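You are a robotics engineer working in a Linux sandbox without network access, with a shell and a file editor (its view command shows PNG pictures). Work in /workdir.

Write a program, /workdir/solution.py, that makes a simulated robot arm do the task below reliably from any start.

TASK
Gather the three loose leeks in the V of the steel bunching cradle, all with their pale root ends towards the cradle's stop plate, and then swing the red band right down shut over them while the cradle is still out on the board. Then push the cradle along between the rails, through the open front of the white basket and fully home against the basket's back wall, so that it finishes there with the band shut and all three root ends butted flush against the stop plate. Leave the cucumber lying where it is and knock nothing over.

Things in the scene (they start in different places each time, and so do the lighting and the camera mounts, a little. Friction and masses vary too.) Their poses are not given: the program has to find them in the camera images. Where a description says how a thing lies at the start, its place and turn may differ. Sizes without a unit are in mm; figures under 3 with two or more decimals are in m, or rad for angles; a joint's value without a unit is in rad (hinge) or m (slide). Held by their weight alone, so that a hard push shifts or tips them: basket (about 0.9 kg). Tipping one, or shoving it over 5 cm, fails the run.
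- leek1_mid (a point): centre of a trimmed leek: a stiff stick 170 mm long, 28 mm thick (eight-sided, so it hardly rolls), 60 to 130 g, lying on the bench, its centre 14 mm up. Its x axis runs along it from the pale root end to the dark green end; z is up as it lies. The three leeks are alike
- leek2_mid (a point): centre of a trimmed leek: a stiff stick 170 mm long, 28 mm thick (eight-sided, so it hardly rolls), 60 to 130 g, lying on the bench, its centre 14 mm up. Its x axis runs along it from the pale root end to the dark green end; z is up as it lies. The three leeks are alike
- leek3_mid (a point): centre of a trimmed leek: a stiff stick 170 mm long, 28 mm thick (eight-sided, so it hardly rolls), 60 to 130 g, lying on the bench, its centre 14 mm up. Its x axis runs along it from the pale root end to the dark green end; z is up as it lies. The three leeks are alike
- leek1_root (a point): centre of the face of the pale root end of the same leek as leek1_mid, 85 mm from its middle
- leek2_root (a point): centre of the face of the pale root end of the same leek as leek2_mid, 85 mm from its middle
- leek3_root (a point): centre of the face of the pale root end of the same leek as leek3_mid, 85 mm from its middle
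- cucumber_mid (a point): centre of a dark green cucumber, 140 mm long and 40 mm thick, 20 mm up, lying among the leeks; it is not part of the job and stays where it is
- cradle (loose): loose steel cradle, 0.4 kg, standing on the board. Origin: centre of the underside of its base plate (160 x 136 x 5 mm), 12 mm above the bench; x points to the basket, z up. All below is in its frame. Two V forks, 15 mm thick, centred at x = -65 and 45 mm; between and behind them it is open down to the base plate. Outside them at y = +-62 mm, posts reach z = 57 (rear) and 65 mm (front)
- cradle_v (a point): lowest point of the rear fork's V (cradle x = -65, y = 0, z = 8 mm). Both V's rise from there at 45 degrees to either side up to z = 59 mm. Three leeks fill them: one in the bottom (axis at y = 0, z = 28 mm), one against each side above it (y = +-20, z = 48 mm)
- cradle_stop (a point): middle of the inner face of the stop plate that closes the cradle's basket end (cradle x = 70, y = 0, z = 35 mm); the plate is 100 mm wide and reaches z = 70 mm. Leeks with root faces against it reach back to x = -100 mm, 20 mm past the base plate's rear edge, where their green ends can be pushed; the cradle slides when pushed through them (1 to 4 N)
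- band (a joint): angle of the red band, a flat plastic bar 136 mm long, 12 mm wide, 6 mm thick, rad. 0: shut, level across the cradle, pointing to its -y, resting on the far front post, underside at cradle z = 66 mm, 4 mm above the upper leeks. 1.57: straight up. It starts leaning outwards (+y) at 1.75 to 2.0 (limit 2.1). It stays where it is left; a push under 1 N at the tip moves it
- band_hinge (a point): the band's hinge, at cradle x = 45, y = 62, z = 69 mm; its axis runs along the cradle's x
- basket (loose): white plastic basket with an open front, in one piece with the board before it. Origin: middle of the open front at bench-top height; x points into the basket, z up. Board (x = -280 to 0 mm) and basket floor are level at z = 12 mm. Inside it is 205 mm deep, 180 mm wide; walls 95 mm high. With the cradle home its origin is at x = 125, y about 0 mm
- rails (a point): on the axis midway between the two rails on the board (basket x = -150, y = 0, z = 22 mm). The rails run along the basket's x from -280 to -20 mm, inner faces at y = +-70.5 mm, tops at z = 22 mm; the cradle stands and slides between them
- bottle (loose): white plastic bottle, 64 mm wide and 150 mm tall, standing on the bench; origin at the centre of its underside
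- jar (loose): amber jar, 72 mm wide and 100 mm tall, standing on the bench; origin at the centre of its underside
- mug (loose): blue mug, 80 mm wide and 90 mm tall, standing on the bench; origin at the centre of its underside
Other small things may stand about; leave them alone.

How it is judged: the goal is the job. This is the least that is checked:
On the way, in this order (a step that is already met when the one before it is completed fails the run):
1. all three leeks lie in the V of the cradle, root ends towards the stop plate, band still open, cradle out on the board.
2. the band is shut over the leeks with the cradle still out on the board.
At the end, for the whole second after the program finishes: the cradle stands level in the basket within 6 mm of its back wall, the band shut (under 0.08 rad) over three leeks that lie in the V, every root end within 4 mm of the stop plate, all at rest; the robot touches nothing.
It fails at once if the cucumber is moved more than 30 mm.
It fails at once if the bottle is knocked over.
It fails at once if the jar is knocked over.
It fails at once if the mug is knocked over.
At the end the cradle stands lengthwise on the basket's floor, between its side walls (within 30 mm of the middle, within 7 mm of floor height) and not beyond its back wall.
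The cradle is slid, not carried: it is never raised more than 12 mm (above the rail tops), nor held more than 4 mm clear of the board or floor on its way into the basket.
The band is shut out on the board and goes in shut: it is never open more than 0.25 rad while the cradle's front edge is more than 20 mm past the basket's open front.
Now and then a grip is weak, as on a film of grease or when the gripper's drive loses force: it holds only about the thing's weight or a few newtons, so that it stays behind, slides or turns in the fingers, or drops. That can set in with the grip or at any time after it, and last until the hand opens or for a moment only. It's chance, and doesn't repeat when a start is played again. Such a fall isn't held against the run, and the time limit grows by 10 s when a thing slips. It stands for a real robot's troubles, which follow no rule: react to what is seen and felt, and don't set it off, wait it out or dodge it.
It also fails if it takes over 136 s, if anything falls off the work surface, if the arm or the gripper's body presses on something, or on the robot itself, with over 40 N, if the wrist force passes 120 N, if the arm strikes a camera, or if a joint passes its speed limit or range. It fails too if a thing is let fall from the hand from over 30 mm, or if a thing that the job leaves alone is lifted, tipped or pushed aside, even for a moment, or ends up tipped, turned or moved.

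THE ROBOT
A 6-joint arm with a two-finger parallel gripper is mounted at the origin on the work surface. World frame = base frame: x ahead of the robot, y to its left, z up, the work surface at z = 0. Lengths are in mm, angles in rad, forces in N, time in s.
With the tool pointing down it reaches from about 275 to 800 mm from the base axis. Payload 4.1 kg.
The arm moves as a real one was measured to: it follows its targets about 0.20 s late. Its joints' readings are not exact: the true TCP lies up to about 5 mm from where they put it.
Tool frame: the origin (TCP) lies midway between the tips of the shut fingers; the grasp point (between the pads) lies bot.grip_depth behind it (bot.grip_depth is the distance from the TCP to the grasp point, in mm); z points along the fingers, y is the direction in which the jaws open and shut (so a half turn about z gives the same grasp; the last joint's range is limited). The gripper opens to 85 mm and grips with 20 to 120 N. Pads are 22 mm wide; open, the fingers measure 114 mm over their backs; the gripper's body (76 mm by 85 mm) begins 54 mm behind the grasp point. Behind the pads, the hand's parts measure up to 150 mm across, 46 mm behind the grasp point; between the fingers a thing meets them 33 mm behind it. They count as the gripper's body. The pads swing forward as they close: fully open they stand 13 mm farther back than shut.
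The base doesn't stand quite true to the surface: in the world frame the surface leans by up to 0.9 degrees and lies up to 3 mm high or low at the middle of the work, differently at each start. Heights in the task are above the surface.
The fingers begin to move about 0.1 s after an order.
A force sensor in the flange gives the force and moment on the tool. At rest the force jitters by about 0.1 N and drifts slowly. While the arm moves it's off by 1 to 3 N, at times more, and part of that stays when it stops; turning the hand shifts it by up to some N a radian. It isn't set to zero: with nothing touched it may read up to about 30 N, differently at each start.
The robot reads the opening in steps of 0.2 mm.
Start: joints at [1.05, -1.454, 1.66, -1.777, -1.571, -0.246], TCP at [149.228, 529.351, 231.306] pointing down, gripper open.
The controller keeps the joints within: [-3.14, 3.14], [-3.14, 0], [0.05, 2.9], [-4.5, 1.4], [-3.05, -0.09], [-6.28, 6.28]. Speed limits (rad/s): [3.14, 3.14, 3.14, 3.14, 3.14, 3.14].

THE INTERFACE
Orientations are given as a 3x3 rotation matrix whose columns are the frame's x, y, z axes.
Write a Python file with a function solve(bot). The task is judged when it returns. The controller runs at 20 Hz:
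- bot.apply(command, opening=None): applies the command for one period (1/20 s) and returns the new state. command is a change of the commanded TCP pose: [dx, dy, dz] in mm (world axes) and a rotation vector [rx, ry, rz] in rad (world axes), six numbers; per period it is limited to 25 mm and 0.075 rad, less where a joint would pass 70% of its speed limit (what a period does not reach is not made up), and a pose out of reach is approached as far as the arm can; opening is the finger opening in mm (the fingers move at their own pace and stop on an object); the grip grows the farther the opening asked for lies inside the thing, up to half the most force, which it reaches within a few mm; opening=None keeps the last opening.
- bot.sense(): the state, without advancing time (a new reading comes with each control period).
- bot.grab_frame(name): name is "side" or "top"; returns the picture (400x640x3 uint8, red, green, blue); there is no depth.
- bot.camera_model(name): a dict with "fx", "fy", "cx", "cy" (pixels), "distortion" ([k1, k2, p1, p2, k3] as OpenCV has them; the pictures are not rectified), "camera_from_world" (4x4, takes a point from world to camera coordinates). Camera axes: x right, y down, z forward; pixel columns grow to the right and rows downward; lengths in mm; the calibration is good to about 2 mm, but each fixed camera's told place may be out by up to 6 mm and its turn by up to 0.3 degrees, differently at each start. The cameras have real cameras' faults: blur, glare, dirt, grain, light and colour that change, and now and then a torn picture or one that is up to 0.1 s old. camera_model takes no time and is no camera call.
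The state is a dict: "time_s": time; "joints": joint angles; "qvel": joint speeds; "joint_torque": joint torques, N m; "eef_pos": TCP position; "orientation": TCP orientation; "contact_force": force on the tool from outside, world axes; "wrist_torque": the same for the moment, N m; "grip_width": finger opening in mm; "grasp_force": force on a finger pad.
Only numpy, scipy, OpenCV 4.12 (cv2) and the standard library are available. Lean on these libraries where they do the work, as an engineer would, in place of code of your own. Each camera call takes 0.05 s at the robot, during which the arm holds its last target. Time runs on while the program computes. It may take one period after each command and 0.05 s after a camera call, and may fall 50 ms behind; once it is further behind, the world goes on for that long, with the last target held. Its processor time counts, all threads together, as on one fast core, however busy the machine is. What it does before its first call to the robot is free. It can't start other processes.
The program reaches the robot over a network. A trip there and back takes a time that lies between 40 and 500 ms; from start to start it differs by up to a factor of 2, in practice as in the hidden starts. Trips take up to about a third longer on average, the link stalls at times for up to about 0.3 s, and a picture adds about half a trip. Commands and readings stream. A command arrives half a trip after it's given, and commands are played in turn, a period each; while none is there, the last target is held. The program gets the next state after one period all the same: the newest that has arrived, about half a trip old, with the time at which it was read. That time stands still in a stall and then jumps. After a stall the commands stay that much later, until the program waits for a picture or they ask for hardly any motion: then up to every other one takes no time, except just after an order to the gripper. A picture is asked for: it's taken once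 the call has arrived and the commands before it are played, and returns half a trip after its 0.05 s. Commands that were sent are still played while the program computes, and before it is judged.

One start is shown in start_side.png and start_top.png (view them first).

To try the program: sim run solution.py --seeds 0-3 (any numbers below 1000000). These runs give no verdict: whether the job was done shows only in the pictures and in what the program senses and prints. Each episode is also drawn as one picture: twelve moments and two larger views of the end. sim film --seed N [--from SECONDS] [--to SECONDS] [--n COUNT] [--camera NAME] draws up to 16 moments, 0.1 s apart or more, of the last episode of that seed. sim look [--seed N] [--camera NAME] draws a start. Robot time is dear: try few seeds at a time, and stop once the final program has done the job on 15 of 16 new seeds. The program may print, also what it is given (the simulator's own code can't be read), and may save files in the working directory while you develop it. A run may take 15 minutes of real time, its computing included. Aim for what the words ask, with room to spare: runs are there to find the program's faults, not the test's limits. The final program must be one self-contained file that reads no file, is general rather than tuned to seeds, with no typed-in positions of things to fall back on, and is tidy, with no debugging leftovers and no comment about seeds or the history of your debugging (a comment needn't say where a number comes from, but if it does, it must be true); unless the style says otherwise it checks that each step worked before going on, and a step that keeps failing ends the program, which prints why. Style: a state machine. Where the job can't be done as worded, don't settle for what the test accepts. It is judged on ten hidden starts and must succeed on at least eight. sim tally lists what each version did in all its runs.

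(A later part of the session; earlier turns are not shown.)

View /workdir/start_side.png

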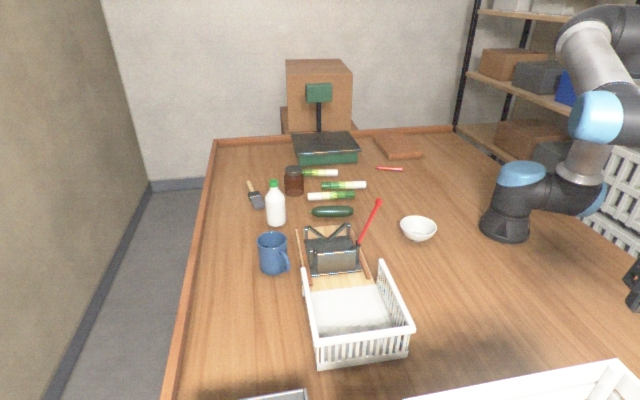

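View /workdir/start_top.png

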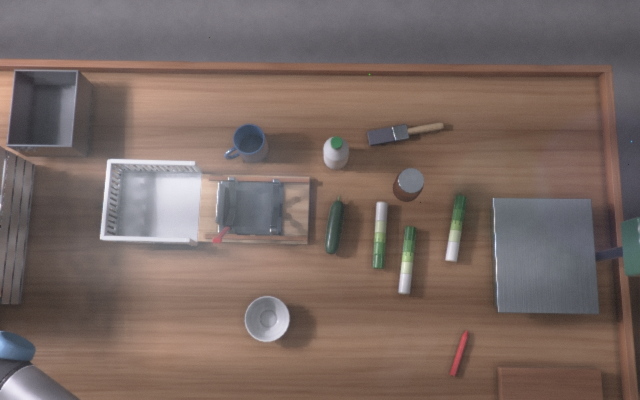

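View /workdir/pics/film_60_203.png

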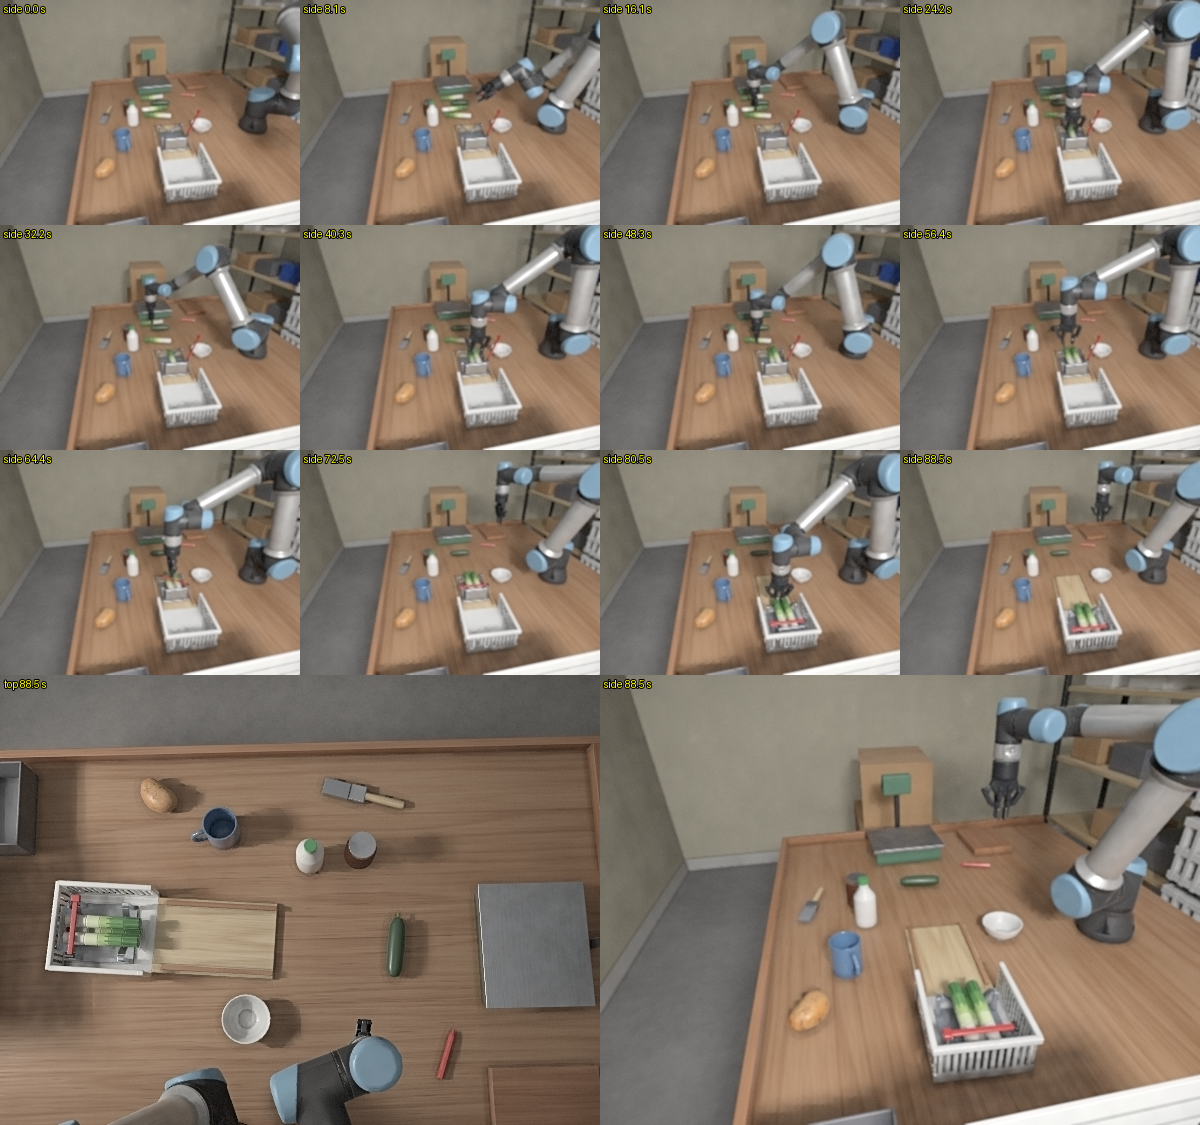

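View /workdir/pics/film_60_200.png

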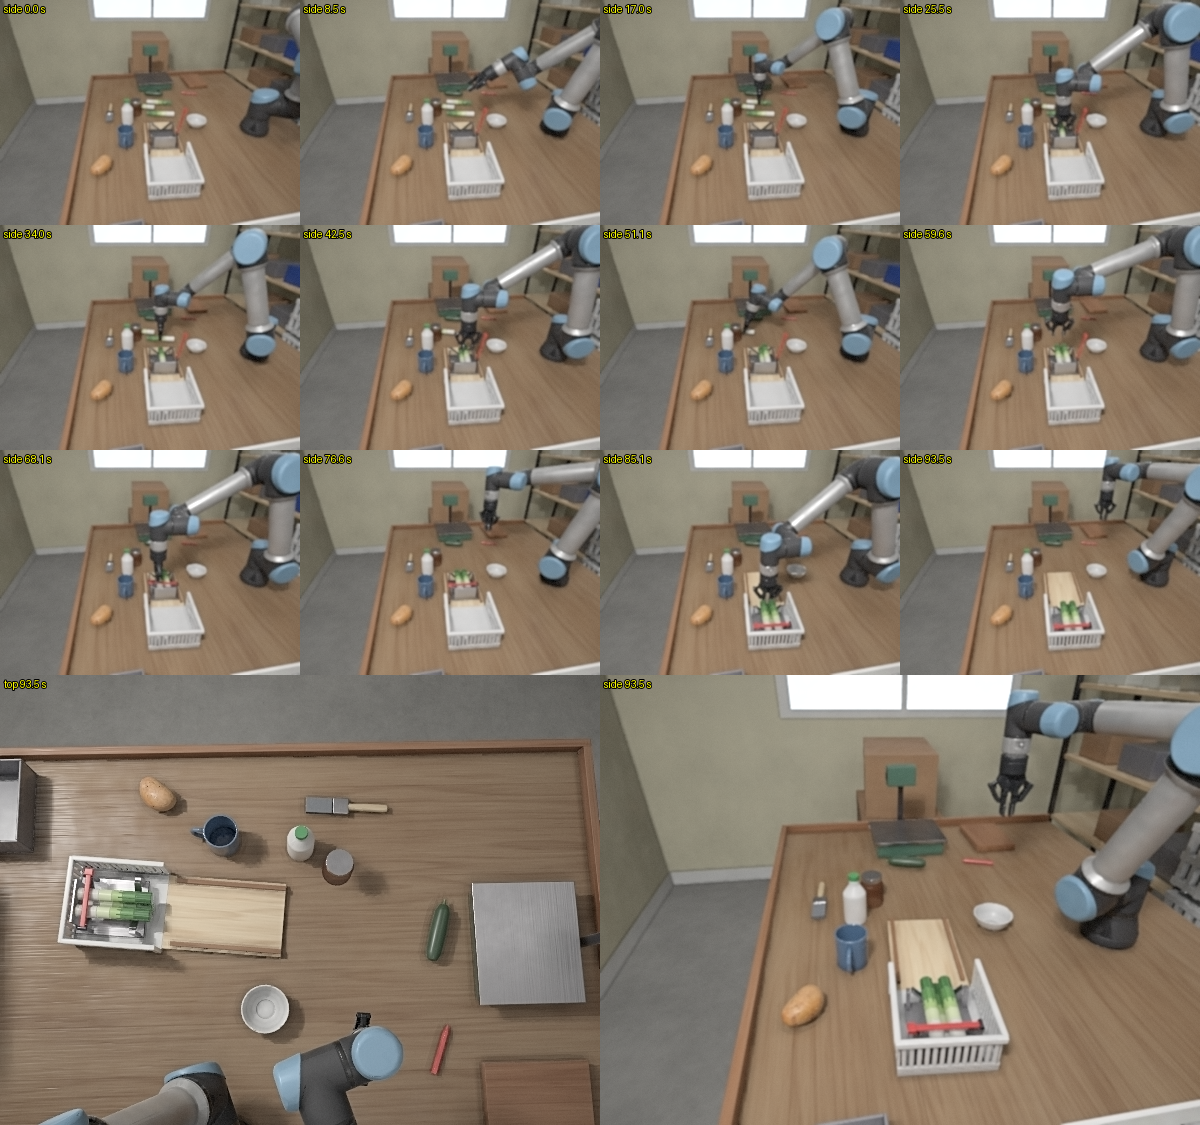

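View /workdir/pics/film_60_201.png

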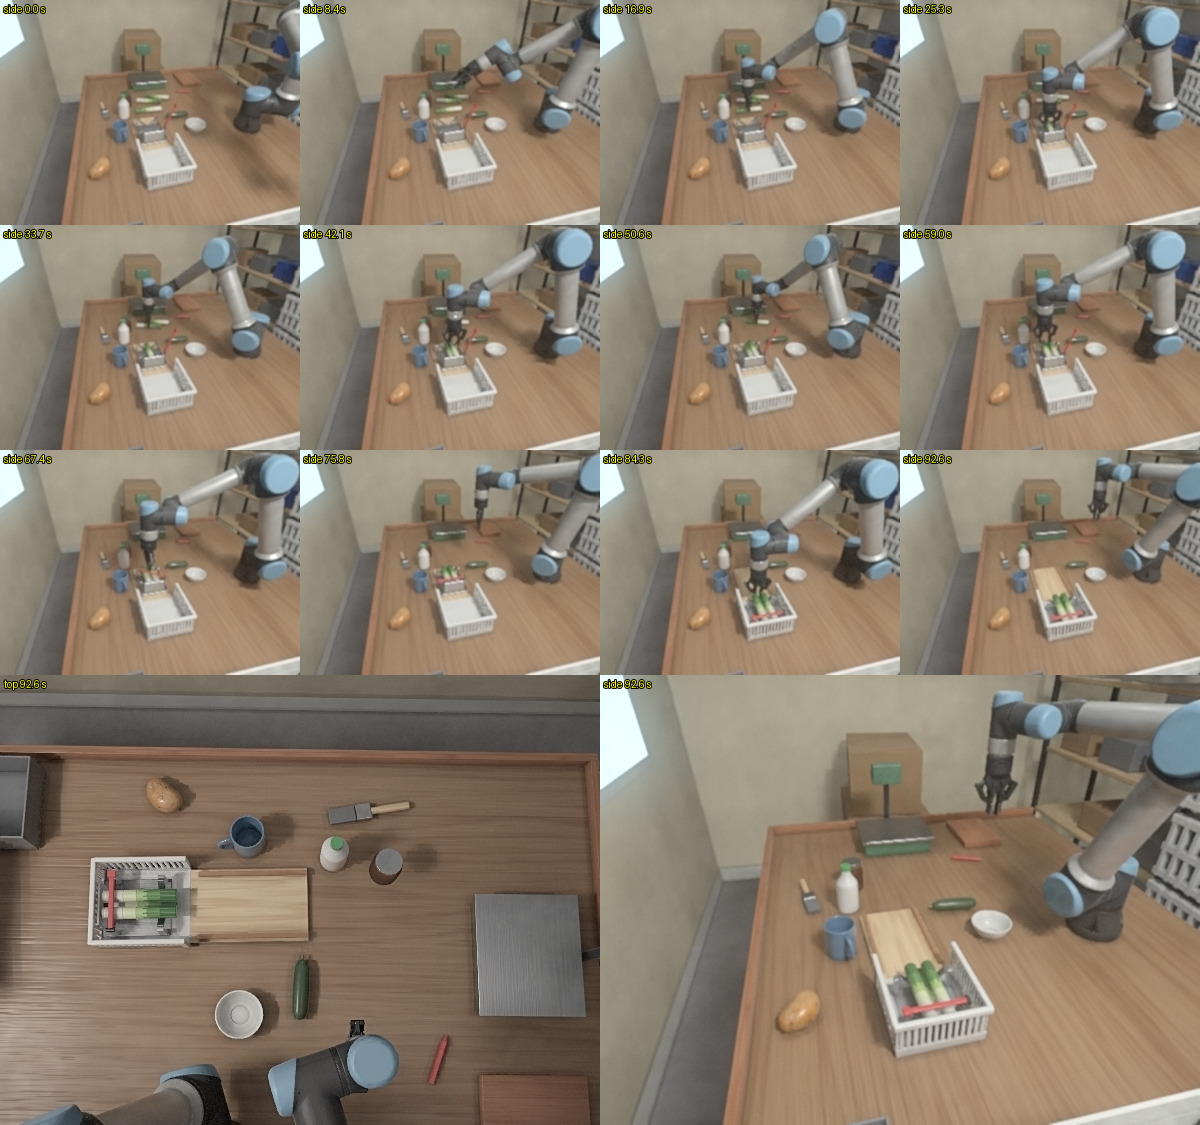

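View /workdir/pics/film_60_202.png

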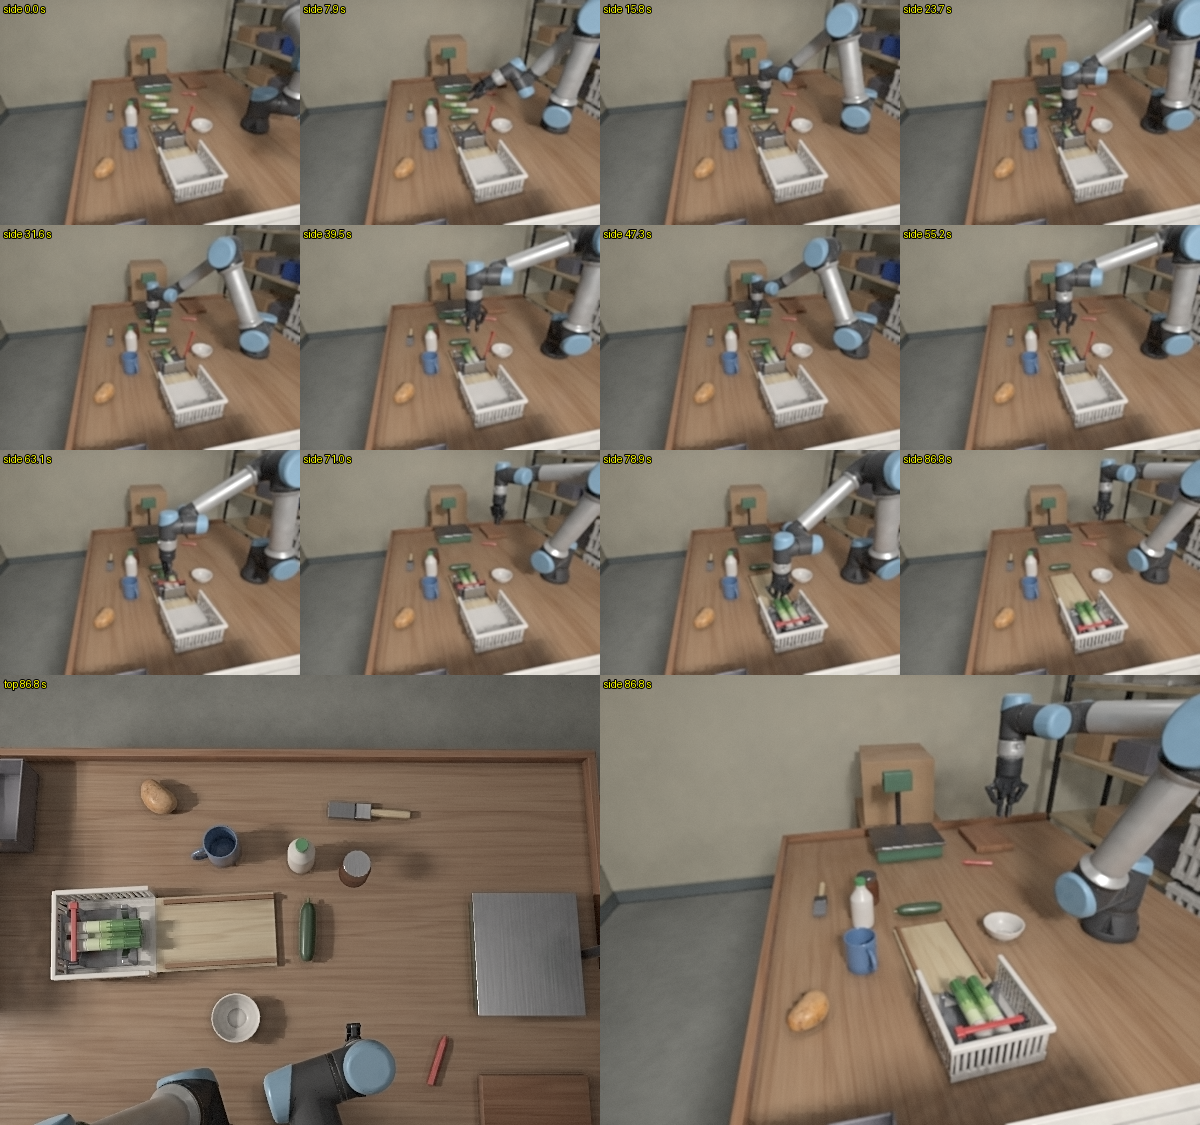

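```bash
cd /workdir && md5sum solution.py && sim run solution.py --seeds 204-207
```

```text
b1d7002477bf410268421c07f896dfbf  solution.py
seed 204: ran (91.88 s, 2.33 s of it while the program computed)
  peaks (forces smoothed over 0.04 s; joint_speed as a share of its limit): {'wrist_N': 8.72, 'joint_speed': 0.53}
  printed:
      27.1 s  band at 2.01 rad; in the V, with gap to the stop: bottom 0 mm
      43.2 s  band at 2.01 rad; in the V, with gap to the stop: bottom 0 mm, near 0 mm
      59.2 s  band at 2.00 rad; in the V, with gap to the stop: bottom 0 mm, far 0 mm, near 0 mm
      74.1 s  band at -0.01 rad; in the V, with gap to the stop: bottom 0 mm, far 1 mm, near 1 mm
      89.2 s  band at 0.01 rad; the last root is 0.6 mm short of home
      89.2 s  done
seed 205: ran (87.52 s, 2.2 s of it while the program computed)
  peaks (forces smoothed over 0.04 s; joint_speed as a share of its limit): {'wrist_N': 7.2, 'joint_speed': 0.6}
  printed:
      25.1 s  band at 1.86 rad; in the V, with gap to the stop: bottom 0 mm
      40.7 s  band at 1.85 rad; in the V, with gap to the stop: bottom 0 mm, near 1 mm
      55.9 s  band at 1.86 rad; in the V, with gap to the stop: bottom 0 mm, far 1 mm, near 0 mm
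      69.1 s  band at 0.01 rad; in the V, with gap to the stop: bottom 2 mm, far 2 mm, near 2 mm
      85.2 s  band at 0.05 rad; the last root is 1.6 mm short of home
      85.2 s  done
seed 206: ran (94.69 s, 2.24 s of it while the program computed)
  peaks (forces smoothed over 0.04 s; joint_speed as a share of its limit): {'wrist_N': 7.45, 'joint_speed': 0.56}
  printed:
      28.2 s  band at 1.94 rad; in the V, with gap to the stop: bottom 0 mm
      44.8 s  band at 1.94 rad; in the V, with gap to the stop: bottom 0 mm, near 0 mm
      61.5 s  band at 1.94 rad; in the V, with gap to the stop: bottom -0 mm, far 1 mm, near 1 mm
      75.4 s  band at 0.02 rad; in the V, with gap to the stop: bottom -0 mm, far 1 mm, near 1 mm
      91.9 s  band at 0.04 rad; the last root is -0.1 mm short of home
      91.9 s  done
seed 207: ran (88.93 s, 2.18 s of it while the program computed)
  peaks (forces smoothed over 0.04 s; joint_speed as a share of its limit): {'wrist_N': 8.28, 'joint_speed': 0.64}
  printed:
      25.9 s  band at 1.90 rad; in the V, with gap to the stop: bottom 0 mm
      41.5 s  band at 1.90 rad; in the V, with gap to the stop: bottom -0 mm, near 0 mm
      57.2 s  band at 1.91 rad; in the V, with gap to the stop: bottom 0 mm, far 1 mm, near -0 mm
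      71.6 s  band at 0.00 rad; in the V, with gap to the stop: bottom -0 mm, far 1 mm, near 0 mm
      86.4 s  band at 0.02 rad; the last root is 0.8 mm short of home
      86.4 s  done
seed 204 drawn, picture: /workdir/pics/film_64_204.png
seed 205 drawn, picture: /workdir/pics/film_64_205.png
seed 206 drawn, picture: /workdir/pics/film_64_206.png
seed 207 drawn, picture: /workdir/pics/film_64_207.png
4 run
```

```bash
cd /workdir && sim run solution.py --seeds 208-211; cat > ends.py <<'EOF'
import sys,glob,cv2,numpy as np
rows=[]
for s in sys.argv[1:]:
    f=sorted(glob.glob(f'pics/film_*_{s}.png'))[-1]
    im=cv2.imread(f)
    a=cv2.resize(im[0:225,0:300],(400,300)); b=cv2.resize(im[450:675,900:1200],(400,300))
    t=im[750:1050,0:600].copy()
    cv2.putText(t,s,(520,20),0,0.7,(0,255,255),2)
    rows.append(np.hstack([a,b,t]))
cv2.imwrite('m0.png',np.vstack(rows))
EOF
python ends.py 204 205 206 207; cp m0.png m1.png; python ends.py 208 209 210 211
```

```text
seed 208: ran (92.62 s, 2.16 s of it while the program computed)
  peaks (forces smoothed over 0.04 s; joint_speed as a share of its limit): {'wrist_N': 8.43, 'joint_speed': 0.68}
  printed:
      26.9 s  band at 1.84 rad; in the V, with gap to the stop: bottom -0 mm
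      42.8 s  band at 1.84 rad; in the V, with gap to the stop: bottom -1 mm, near 0 mm
      59.1 s  band at 1.84 rad; in the V, with gap to the stop: bottom 0 mm, far 0 mm, near 1 mm
      73.6 s  band at 0.01 rad; in the V, with gap to the stop: bottom 0 mm, far 0 mm, near 2 mm
      90.0 s  band at 0.03 rad; the last root is 0.2 mm short of home
      90.0 s  done
seed 209: ran (90.35 s, 2.25 s of it while the program computed)
  peaks (forces smoothed over 0.04 s; joint_speed as a share of its limit): {'wrist_N': 8.51, 'joint_speed': 0.67}
  printed:
      26.1 s  band at 1.77 rad; in the V, with gap to the stop: bottom 0 mm
      41.5 s  band at 1.77 rad; in the V, with gap to the stop: bottom 0 mm, near 2 mm
      57.5 s  band at 1.77 rad; in the V, with gap to the stop: bottom 0 mm, far 0 mm, near 1 mm
      71.2 s  band at -0.01 rad; in the V, with gap to the stop: bottom -0 mm, far 0 mm, near 1 mm
      87.8 s  band at 0.01 rad; the last root is 0.5 mm short of home
      87.8 s  done
seed 210: ran (91.66 s, 2.15 s of it while the program computed)
  peaks (forces smoothed over 0.04 s; joint_speed as a share of its limit): {'wrist_N': 8.25, 'joint_speed': 0.58}
  printed:
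      27.1 s  band at 1.97 rad; in the V, with gap to the stop: bottom 0 mm
      43.3 s  band at 1.97 rad; in the V, with gap to the stop: bottom 0 mm, near 0 mm
      59.4 s  band at 1.97 rad; in the V, with gap to the stop: bottom 0 mm, far 1 mm, near 1 mm
      73.8 s  band at -0.01 rad; in the V, with gap to the stop: bottom 0 mm, far 1 mm, near 1 mm
      89.0 s  band at 0.00 rad; the last root is 1.1 mm short of home
      89.0 s  done
seed 211: ran (96.16 s, 2.32 s of it while the program computed)
  peaks (forces smoothed over 0.04 s; joint_speed as a share of its limit): {'wrist_N': 8.77, 'joint_speed': 0.59}
  printed:
      28.9 s  band at 1.79 rad; in the V, with gap to the stop: bottom 0 mm
      45.8 s  band at 1.79 rad; in the V, with gap to the stop: bottom 0 mm, near 0 mm
      61.9 s  band at 1.79 rad; in the V, with gap to the stop: bottom -0 mm, far 1 mm, near 0 mm
      76.4 s  band at 0.00 rad; in the V, with gap to the stop: bottom 0 mm, far 2 mm, near 1 mm
      93.2 s  band at 0.02 rad; the last root is 1.9 mm short of home
      93.2 s  done
seed 208 drawn, picture: /workdir/pics/film_68_208.png
seed 209 drawn, picture: /workdir/pics/film_68_209.png
seed 210 drawn, picture: /workdir/pics/film_68_210.png
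seed 211 drawn, picture: /workdir/pics/film_68_211.png
4 run
```

View /workdir/m1.png

View /workdir/m0.png

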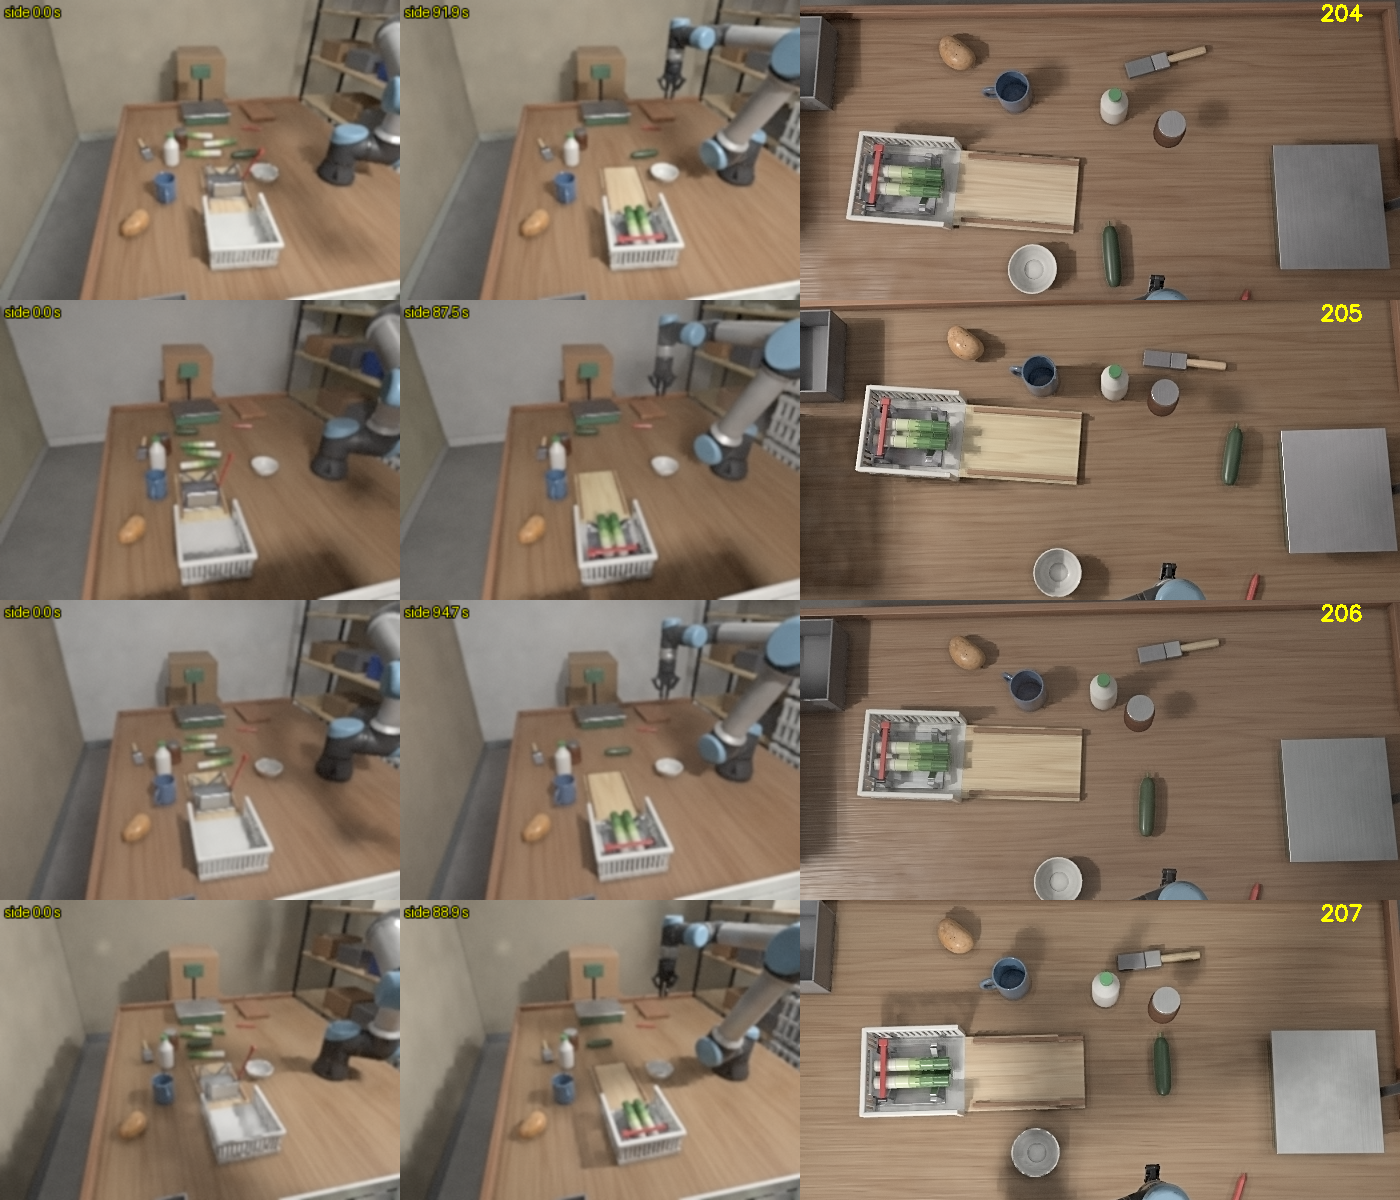

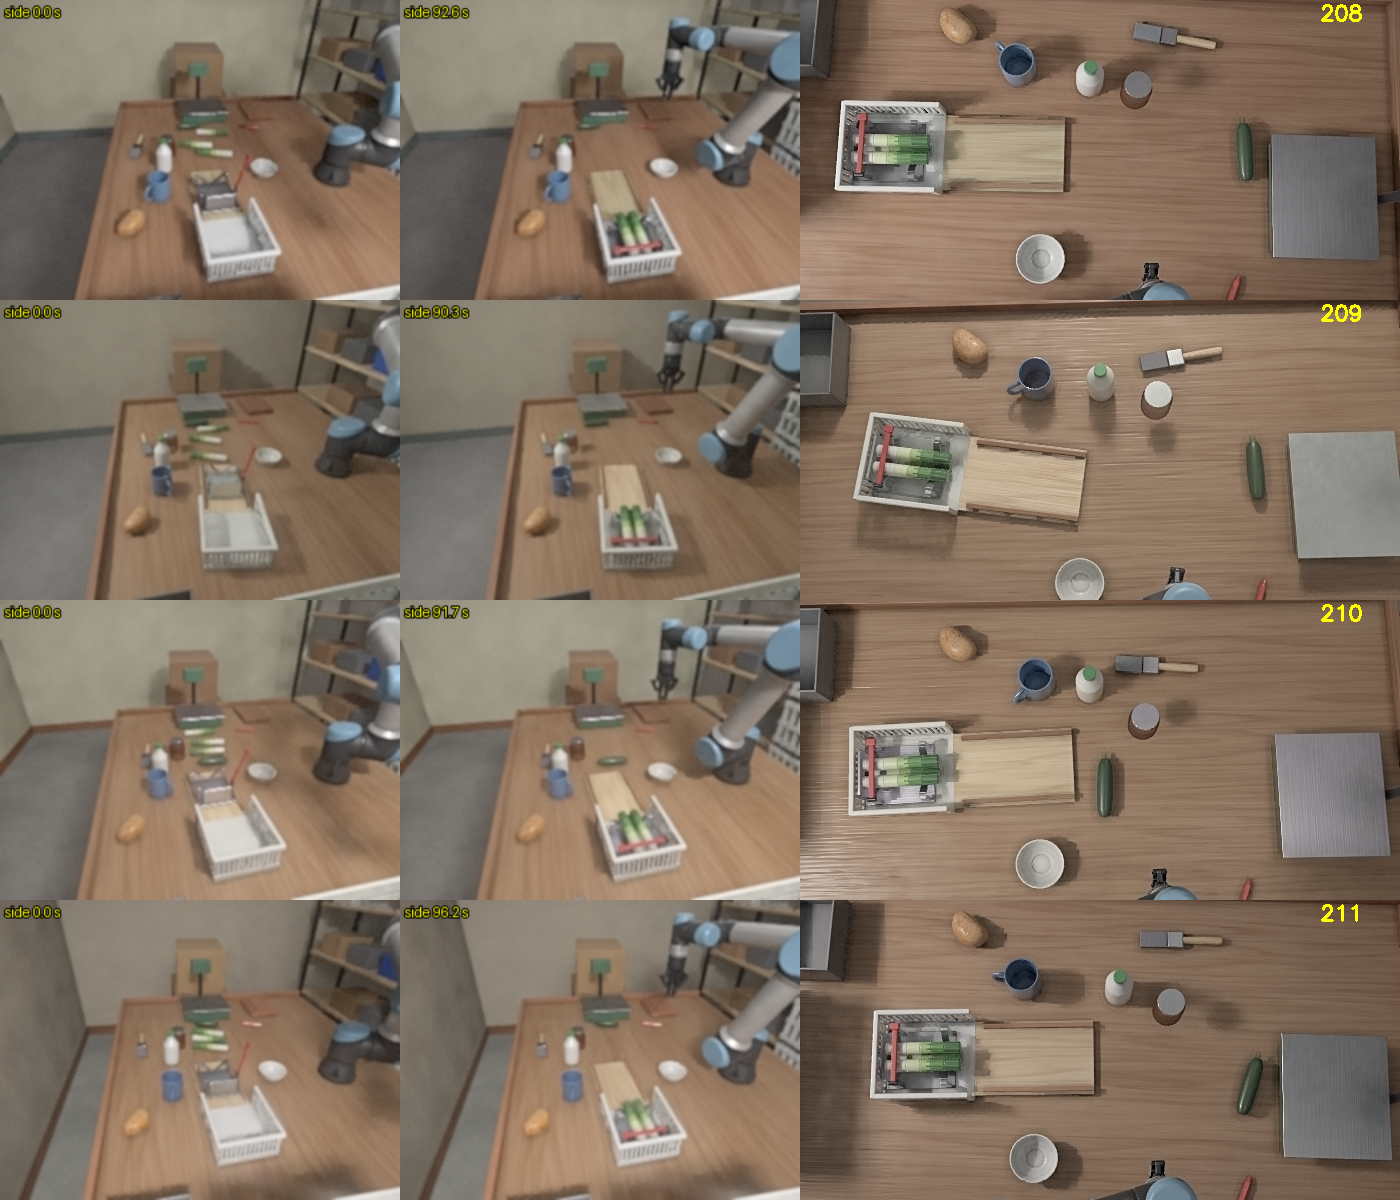

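```bash
cd /workdir && sim run solution.py --seeds 212-215; python ends.py 212 213 214 215; md5sum solution.py; sim tally
```

```text
seed 212: ran (93.16 s, 2.12 s of it while the program computed)
  peaks (forces smoothed over 0.04 s; joint_speed as a share of its limit): {'wrist_N': 7.71, 'joint_speed': 0.62}
  printed:
      27.7 s  band at 1.84 rad; in the V, with gap to the stop: bottom 1 mm
      43.9 s  band at 1.83 rad; in the V, with gap to the stop: bottom 0 mm, near 1 mm
      60.3 s  band at 1.83 rad; in the V, with gap to the stop: bottom 0 mm, far 0 mm, near 0 mm
      75.2 s  band at 0.00 rad; in the V, with gap to the stop: bottom 0 mm, far 1 mm, near 1 mm
      90.4 s  band at 0.01 rad; the last root is 0.5 mm short of home
      90.4 s  done
seed 213: ran (89.15 s, 2.31 s of it while the program computed)
  peaks (forces smoothed over 0.04 s; joint_speed as a share of its limit): {'wrist_N': 8.41, 'joint_speed': 0.57}
  printed:
      26.0 s  band at 1.83 rad; in the V, with gap to the stop: bottom 0 mm
      41.6 s  band at 1.83 rad; in the V, with gap to the stop: bottom 0 mm, near 0 mm
      57.6 s  band at 1.83 rad; in the V, with gap to the stop: bottom 0 mm, far 2 mm, near 0 mm
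      71.6 s  band at 0.01 rad; in the V, with gap to the stop: bottom -0 mm, far 2 mm, near 0 mm
      86.6 s  band at 0.04 rad; the last root is 0.1 mm short of home
      86.6 s  done
seed 214: ran (86.43 s, 2.37 s of it while the program computed)
  peaks (forces smoothed over 0.04 s; joint_speed as a share of its limit): {'wrist_N': 7.63, 'joint_speed': 0.6}
  printed:
      25.5 s  band at 1.89 rad; in the V, with gap to the stop: bottom 0 mm
      41.2 s  band at 1.89 rad; in the V, with gap to the stop: bottom 1 mm, near 0 mm
      56.8 s  band at 1.89 rad; in the V, with gap to the stop: bottom 1 mm, far 2 mm, near 1 mm
      69.1 s  band at 0.01 rad; in the V, with gap to the stop: bottom 1 mm, far 2 mm, near 2 mm
      84.0 s  band at 0.03 rad; the last root is 1.5 mm short of home
      84.0 s  done
seed 215: ran (88.33 s, 2.44 s of it while the program computed)
  peaks (forces smoothed over 0.04 s; joint_speed as a share of its limit): {'wrist_N': 8.05, 'joint_speed': 0.6}
  printed:
      26.0 s  band at 1.92 rad; in the V, with gap to the stop: bottom 0 mm
      40.7 s  band at 1.92 rad; in the V, with gap to the stop: bottom 0 mm, near 1 mm
      56.7 s  band at 1.92 rad; in the V, with gap to the stop: bottom 0 mm, far 0 mm, near 1 mm
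      69.6 s  band at 0.00 rad; in the V, with gap to the stop: bottom 0 mm, far 1 mm, near 1 mm
      85.8 s  band at 0.02 rad; the last root is 0.6 mm short of home
      85.8 s  done
seed 212 drawn, picture: /workdir/pics/film_72_212.png
seed 213 drawn, picture: /workdir/pics/film_72_213.png
seed 214 drawn, picture: /workdir/pics/film_72_214.png
seed 215 drawn, picture: /workdir/pics/film_72_215.png
4 run
b1d7002477bf410268421c07f896dfbf  solution.py
versions 1-1: 2 runs
version 2, grab.py: 22 runs, on seeds 2-23; peak wrist force 0 N, highest fall 0 mm, largest shift of a thing to be left alone 0 mm
version 3, explore.py: 1 runs, on seeds 0; peak wrist force 37 N, highest fall 0 mm, largest shift of a thing to be left alone 0 mm
version 4, cal.py: 6 runs, on seeds 8-13; peak wrist force 2 N, highest fall 0 mm, largest shift of a thing to be left alone 0 mm
version 5, devt.py: 2 runs, on seeds 0-1; peak wrist force 16 N, highest fall 3 mm, largest shift of a thing to be left alone 0 mm
version 6, devt.py: 4 runs, on seeds 1,4,6,11; peak wrist force 121 N, highest fall 3 mm, largest shift of a thing to be left alone 0 mm
version 7, devt.py: 2 runs, on seeds 2,11; peak wrist force 18 N, highest fall 4 mm, largest shift of a thing to be left alone 0 mm
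version 8, devt.py: 4 runs, on seeds 100-103; peak wrist force 17 N, highest fall 4 mm, largest shift of a thing to be left alone 0 mm
version 9, devd.py: 2 runs, on seeds 103-104; peak wrist force 8 N, highest fall 148 mm, largest shift of a thing to be left alone 0 mm
version 10, devd.py: 6 runs, on seeds 105-110; peak wrist force 58 N, highest fall 98 mm, largest shift of a thing to be left alone 0 mm
version 11, devd.py: 2 runs, on seeds 108-109; peak wrist force 52 N, highest fall 98 mm, largest shift of a thing to be left alone 0 mm
version 12, devd.py: 3 runs, on seeds 111-113; peak wrist force 9 N, highest fall 135 mm, largest shift of a thing to be left alone 32 mm
version 13, solution.py as it stands: 16 runs, on seeds 200-215; peak wrist force 9 N, highest fall 5 mm, largest shift of a thing to be left alone 0 mm
```

View /workdir/m0.png

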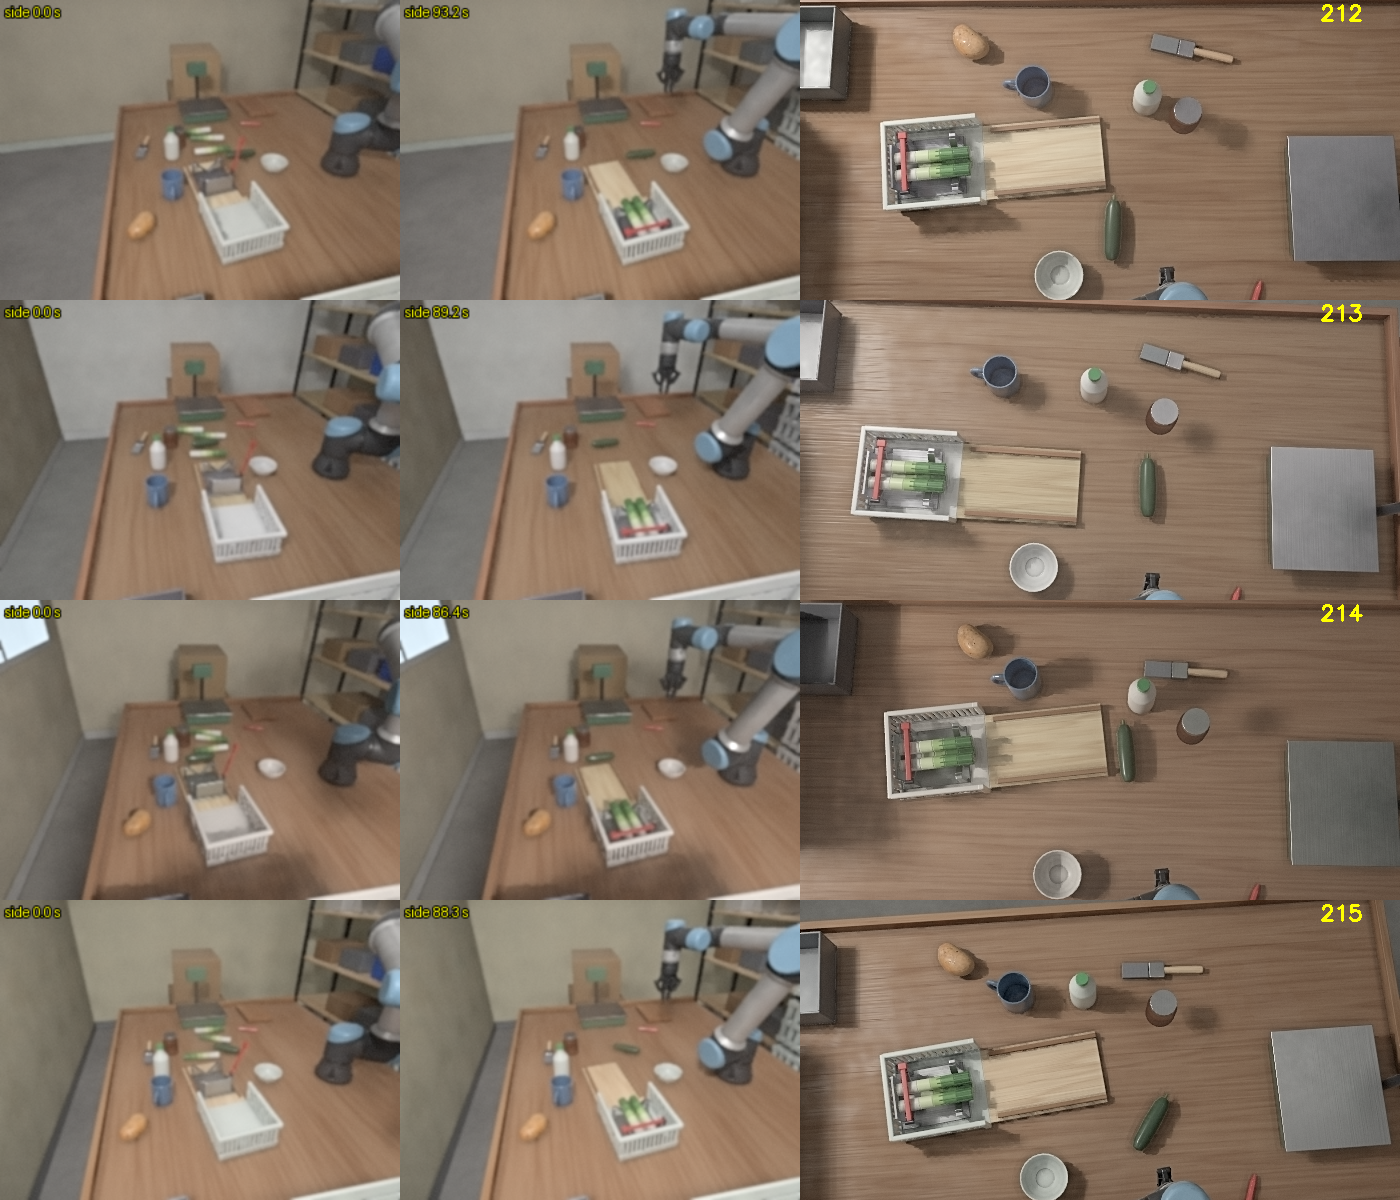

